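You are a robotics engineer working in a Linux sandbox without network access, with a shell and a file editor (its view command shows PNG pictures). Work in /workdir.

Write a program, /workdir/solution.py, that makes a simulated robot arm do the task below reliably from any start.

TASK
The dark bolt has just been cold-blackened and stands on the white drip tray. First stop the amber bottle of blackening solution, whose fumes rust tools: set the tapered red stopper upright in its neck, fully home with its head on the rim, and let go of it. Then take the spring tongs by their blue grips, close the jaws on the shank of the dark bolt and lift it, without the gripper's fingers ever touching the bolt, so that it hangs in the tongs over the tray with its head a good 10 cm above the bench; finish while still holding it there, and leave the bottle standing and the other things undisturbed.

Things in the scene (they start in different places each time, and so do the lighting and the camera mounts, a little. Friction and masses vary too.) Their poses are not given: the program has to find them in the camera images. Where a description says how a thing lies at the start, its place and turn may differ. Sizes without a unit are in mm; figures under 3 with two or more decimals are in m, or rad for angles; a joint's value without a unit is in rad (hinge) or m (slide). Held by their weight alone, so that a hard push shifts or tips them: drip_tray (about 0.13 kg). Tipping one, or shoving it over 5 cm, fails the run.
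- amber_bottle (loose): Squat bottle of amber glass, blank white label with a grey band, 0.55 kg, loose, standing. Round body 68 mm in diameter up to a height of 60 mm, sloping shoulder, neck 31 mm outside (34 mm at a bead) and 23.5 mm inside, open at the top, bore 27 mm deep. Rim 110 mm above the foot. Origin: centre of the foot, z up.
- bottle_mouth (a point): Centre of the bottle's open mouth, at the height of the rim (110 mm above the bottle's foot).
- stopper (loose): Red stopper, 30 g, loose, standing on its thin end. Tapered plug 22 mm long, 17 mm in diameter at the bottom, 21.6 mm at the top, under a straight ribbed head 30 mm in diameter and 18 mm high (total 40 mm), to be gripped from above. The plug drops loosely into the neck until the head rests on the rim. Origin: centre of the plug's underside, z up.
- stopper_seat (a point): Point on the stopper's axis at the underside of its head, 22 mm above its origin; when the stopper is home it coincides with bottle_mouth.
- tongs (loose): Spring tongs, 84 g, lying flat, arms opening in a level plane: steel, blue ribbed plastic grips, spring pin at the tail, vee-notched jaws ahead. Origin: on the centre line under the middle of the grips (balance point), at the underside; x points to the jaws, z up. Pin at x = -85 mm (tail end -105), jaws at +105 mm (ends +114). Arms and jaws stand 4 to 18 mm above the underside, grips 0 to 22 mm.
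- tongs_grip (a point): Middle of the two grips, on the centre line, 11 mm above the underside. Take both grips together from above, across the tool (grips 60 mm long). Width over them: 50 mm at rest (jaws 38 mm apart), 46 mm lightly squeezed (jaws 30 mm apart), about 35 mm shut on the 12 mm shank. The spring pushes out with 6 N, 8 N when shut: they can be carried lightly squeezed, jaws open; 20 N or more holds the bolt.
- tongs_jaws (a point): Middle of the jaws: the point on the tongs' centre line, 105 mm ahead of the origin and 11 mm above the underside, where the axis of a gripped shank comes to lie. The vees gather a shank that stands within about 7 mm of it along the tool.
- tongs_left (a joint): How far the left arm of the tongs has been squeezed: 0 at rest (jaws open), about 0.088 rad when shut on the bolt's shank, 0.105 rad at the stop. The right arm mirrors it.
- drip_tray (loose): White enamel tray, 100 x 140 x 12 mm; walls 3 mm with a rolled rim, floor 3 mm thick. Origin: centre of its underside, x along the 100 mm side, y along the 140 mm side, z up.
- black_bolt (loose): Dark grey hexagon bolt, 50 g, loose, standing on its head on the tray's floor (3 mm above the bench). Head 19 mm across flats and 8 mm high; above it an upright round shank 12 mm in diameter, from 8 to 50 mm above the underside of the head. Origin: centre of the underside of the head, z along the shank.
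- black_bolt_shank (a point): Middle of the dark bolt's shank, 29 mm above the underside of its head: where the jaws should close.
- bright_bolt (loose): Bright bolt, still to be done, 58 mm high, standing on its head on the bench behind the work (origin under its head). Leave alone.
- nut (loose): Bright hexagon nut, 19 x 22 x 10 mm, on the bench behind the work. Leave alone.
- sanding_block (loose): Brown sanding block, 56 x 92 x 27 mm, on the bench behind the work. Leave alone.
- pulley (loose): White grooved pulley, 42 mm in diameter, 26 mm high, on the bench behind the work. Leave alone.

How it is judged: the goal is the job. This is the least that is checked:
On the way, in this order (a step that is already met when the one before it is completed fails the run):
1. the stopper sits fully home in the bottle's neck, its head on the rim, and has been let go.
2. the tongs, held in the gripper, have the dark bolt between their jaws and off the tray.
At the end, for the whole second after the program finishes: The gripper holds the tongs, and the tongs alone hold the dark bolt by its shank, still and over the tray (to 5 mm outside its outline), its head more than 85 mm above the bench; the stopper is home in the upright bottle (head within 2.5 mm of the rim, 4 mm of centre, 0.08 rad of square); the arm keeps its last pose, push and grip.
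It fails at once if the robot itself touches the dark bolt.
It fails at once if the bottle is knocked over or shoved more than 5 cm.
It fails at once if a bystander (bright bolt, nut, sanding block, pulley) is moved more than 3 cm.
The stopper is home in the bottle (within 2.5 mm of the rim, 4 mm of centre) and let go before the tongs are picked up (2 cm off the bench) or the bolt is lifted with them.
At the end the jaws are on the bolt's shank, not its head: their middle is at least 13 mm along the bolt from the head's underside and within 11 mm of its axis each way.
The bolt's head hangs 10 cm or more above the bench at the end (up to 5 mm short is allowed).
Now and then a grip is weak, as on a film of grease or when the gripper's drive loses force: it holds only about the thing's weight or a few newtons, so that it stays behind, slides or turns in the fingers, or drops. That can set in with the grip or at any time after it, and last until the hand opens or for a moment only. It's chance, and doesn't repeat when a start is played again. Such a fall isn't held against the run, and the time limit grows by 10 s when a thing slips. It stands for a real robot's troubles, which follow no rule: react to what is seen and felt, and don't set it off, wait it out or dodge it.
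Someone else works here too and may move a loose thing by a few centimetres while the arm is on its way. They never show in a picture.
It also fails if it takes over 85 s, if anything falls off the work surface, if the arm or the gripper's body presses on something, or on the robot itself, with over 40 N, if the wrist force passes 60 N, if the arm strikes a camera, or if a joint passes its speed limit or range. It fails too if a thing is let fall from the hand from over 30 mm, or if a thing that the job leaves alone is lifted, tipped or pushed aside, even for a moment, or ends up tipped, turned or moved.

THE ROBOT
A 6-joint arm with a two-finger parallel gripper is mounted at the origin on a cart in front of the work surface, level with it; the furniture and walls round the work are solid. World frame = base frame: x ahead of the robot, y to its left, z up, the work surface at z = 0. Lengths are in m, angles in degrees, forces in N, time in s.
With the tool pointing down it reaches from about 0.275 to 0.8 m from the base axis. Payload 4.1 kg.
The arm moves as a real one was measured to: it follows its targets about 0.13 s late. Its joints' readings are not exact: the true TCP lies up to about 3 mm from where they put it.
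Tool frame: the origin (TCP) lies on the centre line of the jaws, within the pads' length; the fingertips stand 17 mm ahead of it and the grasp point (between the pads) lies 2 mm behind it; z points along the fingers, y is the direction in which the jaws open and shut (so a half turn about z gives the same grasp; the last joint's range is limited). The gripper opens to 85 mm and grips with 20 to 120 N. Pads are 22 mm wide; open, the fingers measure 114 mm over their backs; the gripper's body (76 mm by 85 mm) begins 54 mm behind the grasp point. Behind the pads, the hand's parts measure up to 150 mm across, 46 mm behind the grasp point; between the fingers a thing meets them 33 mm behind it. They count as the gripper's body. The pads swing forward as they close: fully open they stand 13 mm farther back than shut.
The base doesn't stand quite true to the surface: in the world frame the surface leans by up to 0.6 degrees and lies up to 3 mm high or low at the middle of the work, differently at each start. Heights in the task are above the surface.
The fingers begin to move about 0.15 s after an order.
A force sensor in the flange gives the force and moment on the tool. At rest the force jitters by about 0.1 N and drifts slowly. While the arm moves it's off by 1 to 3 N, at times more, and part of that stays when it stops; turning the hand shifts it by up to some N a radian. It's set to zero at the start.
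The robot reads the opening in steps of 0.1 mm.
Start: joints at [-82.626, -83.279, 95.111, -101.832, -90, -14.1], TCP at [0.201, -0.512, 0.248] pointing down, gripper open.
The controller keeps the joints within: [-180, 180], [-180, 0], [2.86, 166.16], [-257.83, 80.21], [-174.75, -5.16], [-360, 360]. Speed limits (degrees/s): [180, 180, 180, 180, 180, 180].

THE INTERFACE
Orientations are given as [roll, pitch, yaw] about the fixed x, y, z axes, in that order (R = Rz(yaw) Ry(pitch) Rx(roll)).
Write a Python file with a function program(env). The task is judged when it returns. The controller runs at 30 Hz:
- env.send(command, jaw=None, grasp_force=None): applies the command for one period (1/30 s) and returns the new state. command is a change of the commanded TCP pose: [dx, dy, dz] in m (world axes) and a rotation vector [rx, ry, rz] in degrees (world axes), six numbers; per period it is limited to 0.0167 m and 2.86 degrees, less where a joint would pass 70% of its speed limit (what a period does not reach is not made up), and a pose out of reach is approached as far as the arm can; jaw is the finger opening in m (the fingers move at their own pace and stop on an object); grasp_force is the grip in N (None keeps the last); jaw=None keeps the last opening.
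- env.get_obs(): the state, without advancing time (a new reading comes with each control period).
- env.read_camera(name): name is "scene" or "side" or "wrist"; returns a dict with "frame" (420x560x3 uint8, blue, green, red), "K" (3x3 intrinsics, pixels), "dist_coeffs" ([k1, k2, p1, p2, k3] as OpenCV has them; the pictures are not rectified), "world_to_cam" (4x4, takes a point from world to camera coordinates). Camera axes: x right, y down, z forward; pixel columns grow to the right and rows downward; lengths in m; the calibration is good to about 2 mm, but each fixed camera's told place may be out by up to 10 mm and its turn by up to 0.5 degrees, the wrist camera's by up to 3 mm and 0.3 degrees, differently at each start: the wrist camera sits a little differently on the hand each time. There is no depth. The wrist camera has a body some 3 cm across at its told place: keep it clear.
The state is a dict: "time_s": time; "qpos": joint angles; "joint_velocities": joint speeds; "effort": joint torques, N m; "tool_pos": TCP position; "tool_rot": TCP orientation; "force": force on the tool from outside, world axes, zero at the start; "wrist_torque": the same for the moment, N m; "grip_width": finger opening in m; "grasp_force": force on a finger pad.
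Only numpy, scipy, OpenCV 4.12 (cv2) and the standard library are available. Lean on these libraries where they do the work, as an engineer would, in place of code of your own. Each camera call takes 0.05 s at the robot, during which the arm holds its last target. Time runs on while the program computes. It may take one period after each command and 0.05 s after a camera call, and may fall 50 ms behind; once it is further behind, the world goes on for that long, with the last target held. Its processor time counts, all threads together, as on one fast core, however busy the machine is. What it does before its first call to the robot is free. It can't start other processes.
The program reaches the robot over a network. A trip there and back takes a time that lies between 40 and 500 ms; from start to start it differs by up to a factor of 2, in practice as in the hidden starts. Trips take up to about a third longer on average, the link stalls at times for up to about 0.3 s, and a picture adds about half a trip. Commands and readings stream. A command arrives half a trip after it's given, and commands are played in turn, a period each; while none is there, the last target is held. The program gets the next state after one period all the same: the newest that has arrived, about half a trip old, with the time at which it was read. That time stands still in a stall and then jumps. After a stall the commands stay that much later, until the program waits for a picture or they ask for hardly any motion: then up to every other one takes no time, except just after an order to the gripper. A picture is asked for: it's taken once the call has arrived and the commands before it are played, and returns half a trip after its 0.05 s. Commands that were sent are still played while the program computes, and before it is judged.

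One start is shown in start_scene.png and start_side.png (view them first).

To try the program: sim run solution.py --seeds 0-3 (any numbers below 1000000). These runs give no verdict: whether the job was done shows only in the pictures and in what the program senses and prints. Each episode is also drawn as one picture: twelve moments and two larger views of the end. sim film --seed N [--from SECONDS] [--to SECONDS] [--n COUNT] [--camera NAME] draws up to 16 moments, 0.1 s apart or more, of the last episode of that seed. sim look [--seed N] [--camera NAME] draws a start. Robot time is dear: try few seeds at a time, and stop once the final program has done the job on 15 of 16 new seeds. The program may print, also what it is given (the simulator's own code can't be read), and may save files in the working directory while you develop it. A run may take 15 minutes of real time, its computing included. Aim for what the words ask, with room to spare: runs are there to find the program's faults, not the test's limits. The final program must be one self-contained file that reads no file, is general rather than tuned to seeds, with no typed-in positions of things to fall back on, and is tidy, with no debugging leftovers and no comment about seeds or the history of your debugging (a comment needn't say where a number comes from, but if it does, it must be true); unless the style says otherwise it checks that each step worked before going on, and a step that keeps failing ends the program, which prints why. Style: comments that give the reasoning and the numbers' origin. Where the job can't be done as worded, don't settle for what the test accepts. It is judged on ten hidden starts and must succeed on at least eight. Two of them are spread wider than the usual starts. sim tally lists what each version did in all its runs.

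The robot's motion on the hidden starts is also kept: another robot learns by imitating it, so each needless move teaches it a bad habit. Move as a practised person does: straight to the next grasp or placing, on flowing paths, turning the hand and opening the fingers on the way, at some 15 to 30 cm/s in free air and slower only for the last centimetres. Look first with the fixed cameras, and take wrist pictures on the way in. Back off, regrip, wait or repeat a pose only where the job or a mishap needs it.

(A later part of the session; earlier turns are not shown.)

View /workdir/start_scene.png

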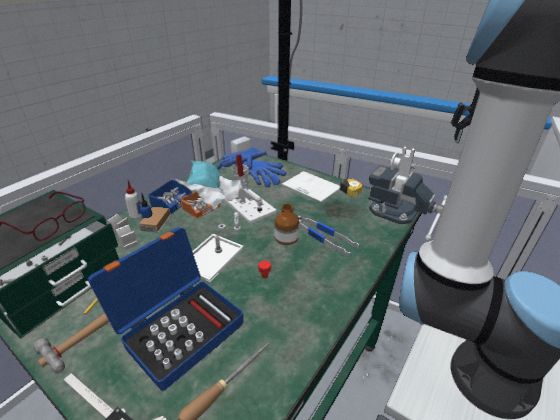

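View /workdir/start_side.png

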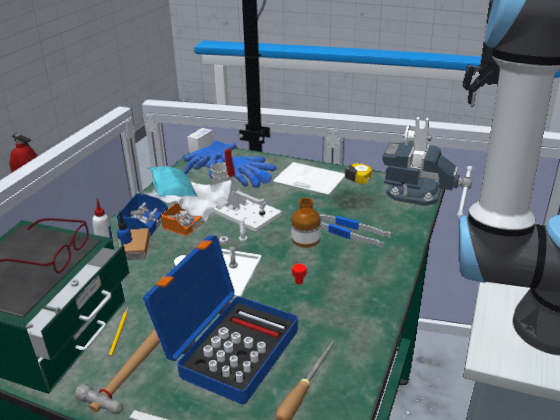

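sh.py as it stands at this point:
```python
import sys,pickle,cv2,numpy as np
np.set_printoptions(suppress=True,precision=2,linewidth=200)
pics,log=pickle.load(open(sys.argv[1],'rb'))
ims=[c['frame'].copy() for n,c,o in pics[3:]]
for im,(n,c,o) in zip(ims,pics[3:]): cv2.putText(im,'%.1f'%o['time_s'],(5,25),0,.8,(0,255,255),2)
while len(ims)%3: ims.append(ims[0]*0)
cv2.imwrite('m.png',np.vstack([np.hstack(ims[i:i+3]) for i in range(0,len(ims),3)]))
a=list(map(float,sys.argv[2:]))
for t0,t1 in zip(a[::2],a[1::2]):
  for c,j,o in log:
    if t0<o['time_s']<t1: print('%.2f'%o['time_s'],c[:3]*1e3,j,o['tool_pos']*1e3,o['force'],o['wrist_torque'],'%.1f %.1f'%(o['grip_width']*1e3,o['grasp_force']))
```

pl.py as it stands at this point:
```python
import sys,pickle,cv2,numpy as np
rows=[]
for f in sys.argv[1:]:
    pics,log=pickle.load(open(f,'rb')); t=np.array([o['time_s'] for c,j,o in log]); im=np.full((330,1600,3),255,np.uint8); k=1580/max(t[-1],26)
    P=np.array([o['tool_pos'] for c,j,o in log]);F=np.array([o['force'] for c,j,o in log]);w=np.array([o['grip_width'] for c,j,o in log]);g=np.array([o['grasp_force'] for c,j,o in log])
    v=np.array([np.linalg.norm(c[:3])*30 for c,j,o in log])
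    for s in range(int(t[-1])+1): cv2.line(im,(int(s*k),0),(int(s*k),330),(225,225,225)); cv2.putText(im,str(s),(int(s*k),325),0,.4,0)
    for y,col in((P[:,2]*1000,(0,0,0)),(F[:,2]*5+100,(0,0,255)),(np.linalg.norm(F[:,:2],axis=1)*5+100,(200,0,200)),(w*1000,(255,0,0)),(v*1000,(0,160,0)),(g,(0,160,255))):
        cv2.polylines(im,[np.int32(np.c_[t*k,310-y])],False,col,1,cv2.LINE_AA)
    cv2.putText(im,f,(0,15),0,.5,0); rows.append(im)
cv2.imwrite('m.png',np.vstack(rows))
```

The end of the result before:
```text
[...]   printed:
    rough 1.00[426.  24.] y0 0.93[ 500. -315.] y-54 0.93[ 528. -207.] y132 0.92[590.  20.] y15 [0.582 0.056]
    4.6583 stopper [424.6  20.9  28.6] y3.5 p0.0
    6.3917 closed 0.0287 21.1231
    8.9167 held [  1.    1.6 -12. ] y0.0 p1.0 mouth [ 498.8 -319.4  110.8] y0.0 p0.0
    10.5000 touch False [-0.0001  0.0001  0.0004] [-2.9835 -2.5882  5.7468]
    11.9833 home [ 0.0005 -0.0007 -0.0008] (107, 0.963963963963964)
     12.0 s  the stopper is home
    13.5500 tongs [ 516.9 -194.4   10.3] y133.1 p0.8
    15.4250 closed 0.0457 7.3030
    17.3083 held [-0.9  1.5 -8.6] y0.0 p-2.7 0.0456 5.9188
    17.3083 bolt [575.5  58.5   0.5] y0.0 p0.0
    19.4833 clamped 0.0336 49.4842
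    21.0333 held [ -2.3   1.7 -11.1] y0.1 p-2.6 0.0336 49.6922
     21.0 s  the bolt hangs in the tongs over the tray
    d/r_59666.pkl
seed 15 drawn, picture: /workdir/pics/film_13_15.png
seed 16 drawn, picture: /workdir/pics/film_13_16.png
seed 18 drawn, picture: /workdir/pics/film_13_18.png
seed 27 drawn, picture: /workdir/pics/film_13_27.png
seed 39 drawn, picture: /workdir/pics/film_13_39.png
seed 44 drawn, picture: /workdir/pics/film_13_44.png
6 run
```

```bash
cd /workdir; python3 sh.py d/r_02248.pkl; cp m.png m0.png; python3 sh.py d/r_66722.pkl 7.2 8.4; cp m.png m1.png; python3 pl.py d/r_02248.pkl d/r_56391.pkl d/r_45606.pkl d/r_66722.pkl
```

View /workdir/m0.png

View /workdir/m1.png

View /workdir/m.png

```text
7.23 [0. 0. 0.] None [400.14 152.56  43.8 ] [-2.31 -1.2   0.57] [-0.04  0.08 -0.  ] 46.0 0.0
7.27 [0. 0. 0.] None [400.15 152.56  43.8 ] [-2.53 -1.11  0.44] [-0.04  0.09  0.  ] 41.0 0.0
7.30 [0. 0. 0.] None [400.16 152.55  43.79] [-2.27 -0.95  0.87] [-0.04  0.09  0.  ] 36.1 0.0
7.33 [0. 0. 0.] None [400.17 152.55  43.8 ] [-2.81 -0.88  0.3 ] [-0.    0.11 -0.01] 31.1 0.0
7.35 [0. 0. 0.] None [400.17 152.55  43.8 ] [-2.59 -1.45  6.42] [-0.07  0.21  0.  ] 29.0 23.3
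7.39 [0. 0. 0.] None [400.24 152.59  43.88] [-3.17 -1.29  3.52] [ 0.03  0.32 -0.  ] 29.0 20.8
7.43 [0. 0. 0.] None [400.23 152.59  43.89] [-3.24 -1.03  3.56] [ 0.02  0.29 -0.  ] 29.0 20.8
7.46 [0. 0. 0.] None [400.23 152.59  43.89] [-3.22 -1.44  3.7 ] [0.02 0.29 0.  ] 29.0 20.8
7.48 [0.   0.   0.08] None [400.24 152.59  43.89] [-3.31 -1.26  3.05] [ 0.02  0.29 -0.  ] 29.0 20.8
7.53 [0.   0.   0.39] None [400.22 152.59  43.88] [-2.97 -1.25  3.62] [0.02 0.29 0.  ] 29.0 20.8
7.57 [0.   0.   1.02] None [400.2  152.56  43.84] [-2.64 -1.5   1.4 ] [-0.1   0.1   0.01] 29.0 19.8
7.59 [0. 0. 2.] None [400.2  152.55  43.83] [-2.11 -2.05  1.62] [-0.1  0.1 -0. ] 29.0 19.8
7.63 [0.   0.   3.25] None [400.18 152.56  43.81] [-1.74 -1.21  0.55] [-0.05  0.05 -0.01] 29.5 5.6
7.65 [0.   0.   4.67] None [400.17 152.56  43.8 ] [-2.11 -0.87  0.74] [-0.04  0.08  0.01] 29.6 1.9
7.69 [0.   0.   6.08] None [400.16 152.56  43.79] [-2.65 -1.13  0.88] [-0.04  0.08  0.  ] 29.6 0.8
7.73 [0.   0.   7.34] None [400.16 152.56  43.79] [-2.27 -1.02  0.81] [-0.04  0.08 -0.01] 29.6 0.8
7.76 [ 0.02 -0.04  8.27] None [400.16 152.55  43.79] [-2.43 -0.87  0.43] [-0.04  0.07 -0.  ] 29.6 0.8
7.79 [ 0.12 -0.2   8.74] None [400.16 152.56  43.79] [-2.17 -1.25  0.83] [-0.05  0.08  0.  ] 29.6 0.8
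7.83 [ 0.35 -0.6   8.65] None [400.16 152.56  43.79] [-2.4  -1.14  0.59] [-0.05  0.08  0.  ] 29.6 0.8
7.87 [ 0.74 -1.27  8.05] None [400.16 152.56  43.79] [-2.07 -1.22  0.77] [-0.04  0.07  0.  ] 29.6 0.8
7.89 [ 1.29 -2.2   7.11] None [400.16 152.56  43.8 ] [-2.58 -1.43  0.69] [-0.05  0.07  0.01] 29.6 0.8
7.93 [ 1.94 -3.31  5.98] None [400.1  152.55  43.88] [-2.41 -1.39  0.67] [-0.05  0.07 -0.01] 29.6 0.8
7.97 [ 2.63 -4.49  4.78] None [400.09 152.54  44.19] [-2.48 -1.34  0.29] [-0.06  0.07 -0.  ] 29.6 0.7
7.99 [ 3.28 -5.61  3.66] None [400.06 152.55  44.67] [-2.57 -1.06 -0.3 ] [-0.06  0.07 -0.  ] 29.6 0.7
8.03 [ 3.82 -6.53  2.72] None [399.98 152.53  46.25] [-2.14 -0.7  -0.37] [-0.06  0.08 -0.  ] 29.6 0.7
8.07 [ 4.2  -7.2   2.05] None [399.91 152.52  48.49] [-2.34 -1.25 -1.99] [-0.08  0.06  0.  ] 29.6 0.6
8.10 [ 4.43 -7.59  1.65] None [399.89 152.51  51.83] [-2.15 -0.17 -1.83] [-0.06  0.07 -0.01] 29.6 0.4
8.13 [ 4.53 -7.75  1.49] None [399.89 152.51  56.34] [-0.4 -1.1 -2. ] [-0.05  0.08  0.  ] 29.6 0.4
8.17 [ 4.55 -7.78  1.46] None [399.96 152.5   62.05] [-0.46 -1.32 -0.11] [-0.04  0.09  0.  ] 28.1 0.0
8.20 [ 4.55 -7.78  1.46] None [400.12 152.42  68.78] [-1.71  0.04 -1.29] [-0.   0.1  0. ] 23.1 0.0
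8.22 [ 3.64 -6.22  1.16] None [400.22 152.37  72.45] [-1.77 -0.4  -1.8 ] [-0.04  0.06  0.01] 21.0 0.0
8.27 [ 2.73 -4.67  0.87] None [400.77 151.86  84.15] [-1.24 -0.75 -0.81] [ 0.03  0.12 -0.  ] 20.0 0.0
8.30 [ 1.82 -3.11  0.58] None [401.43 150.99  92.02] [-0.52 -1.46  0.04] [0.05 0.13 0.  ] 20.0 0.0
8.32 [ 0.91 -1.56  0.29] None [402.16 149.93  97.7 ] [-1.77 -1.2   0.09] [0.06 0.14 0.01] 20.0 0.0
8.37 [0. 0. 0.] 0.058 [403.9  147.12 106.31] [-2.55 -0.01  0.99] [ 0.1   0.17 -0.01] 20.0 0.0
8.39 [0. 0. 0.] 0.058 [405.34 144.74 110.84] [-2.48  0.09  1.05] [0.11 0.18 0.  ] 20.0 0.0
```

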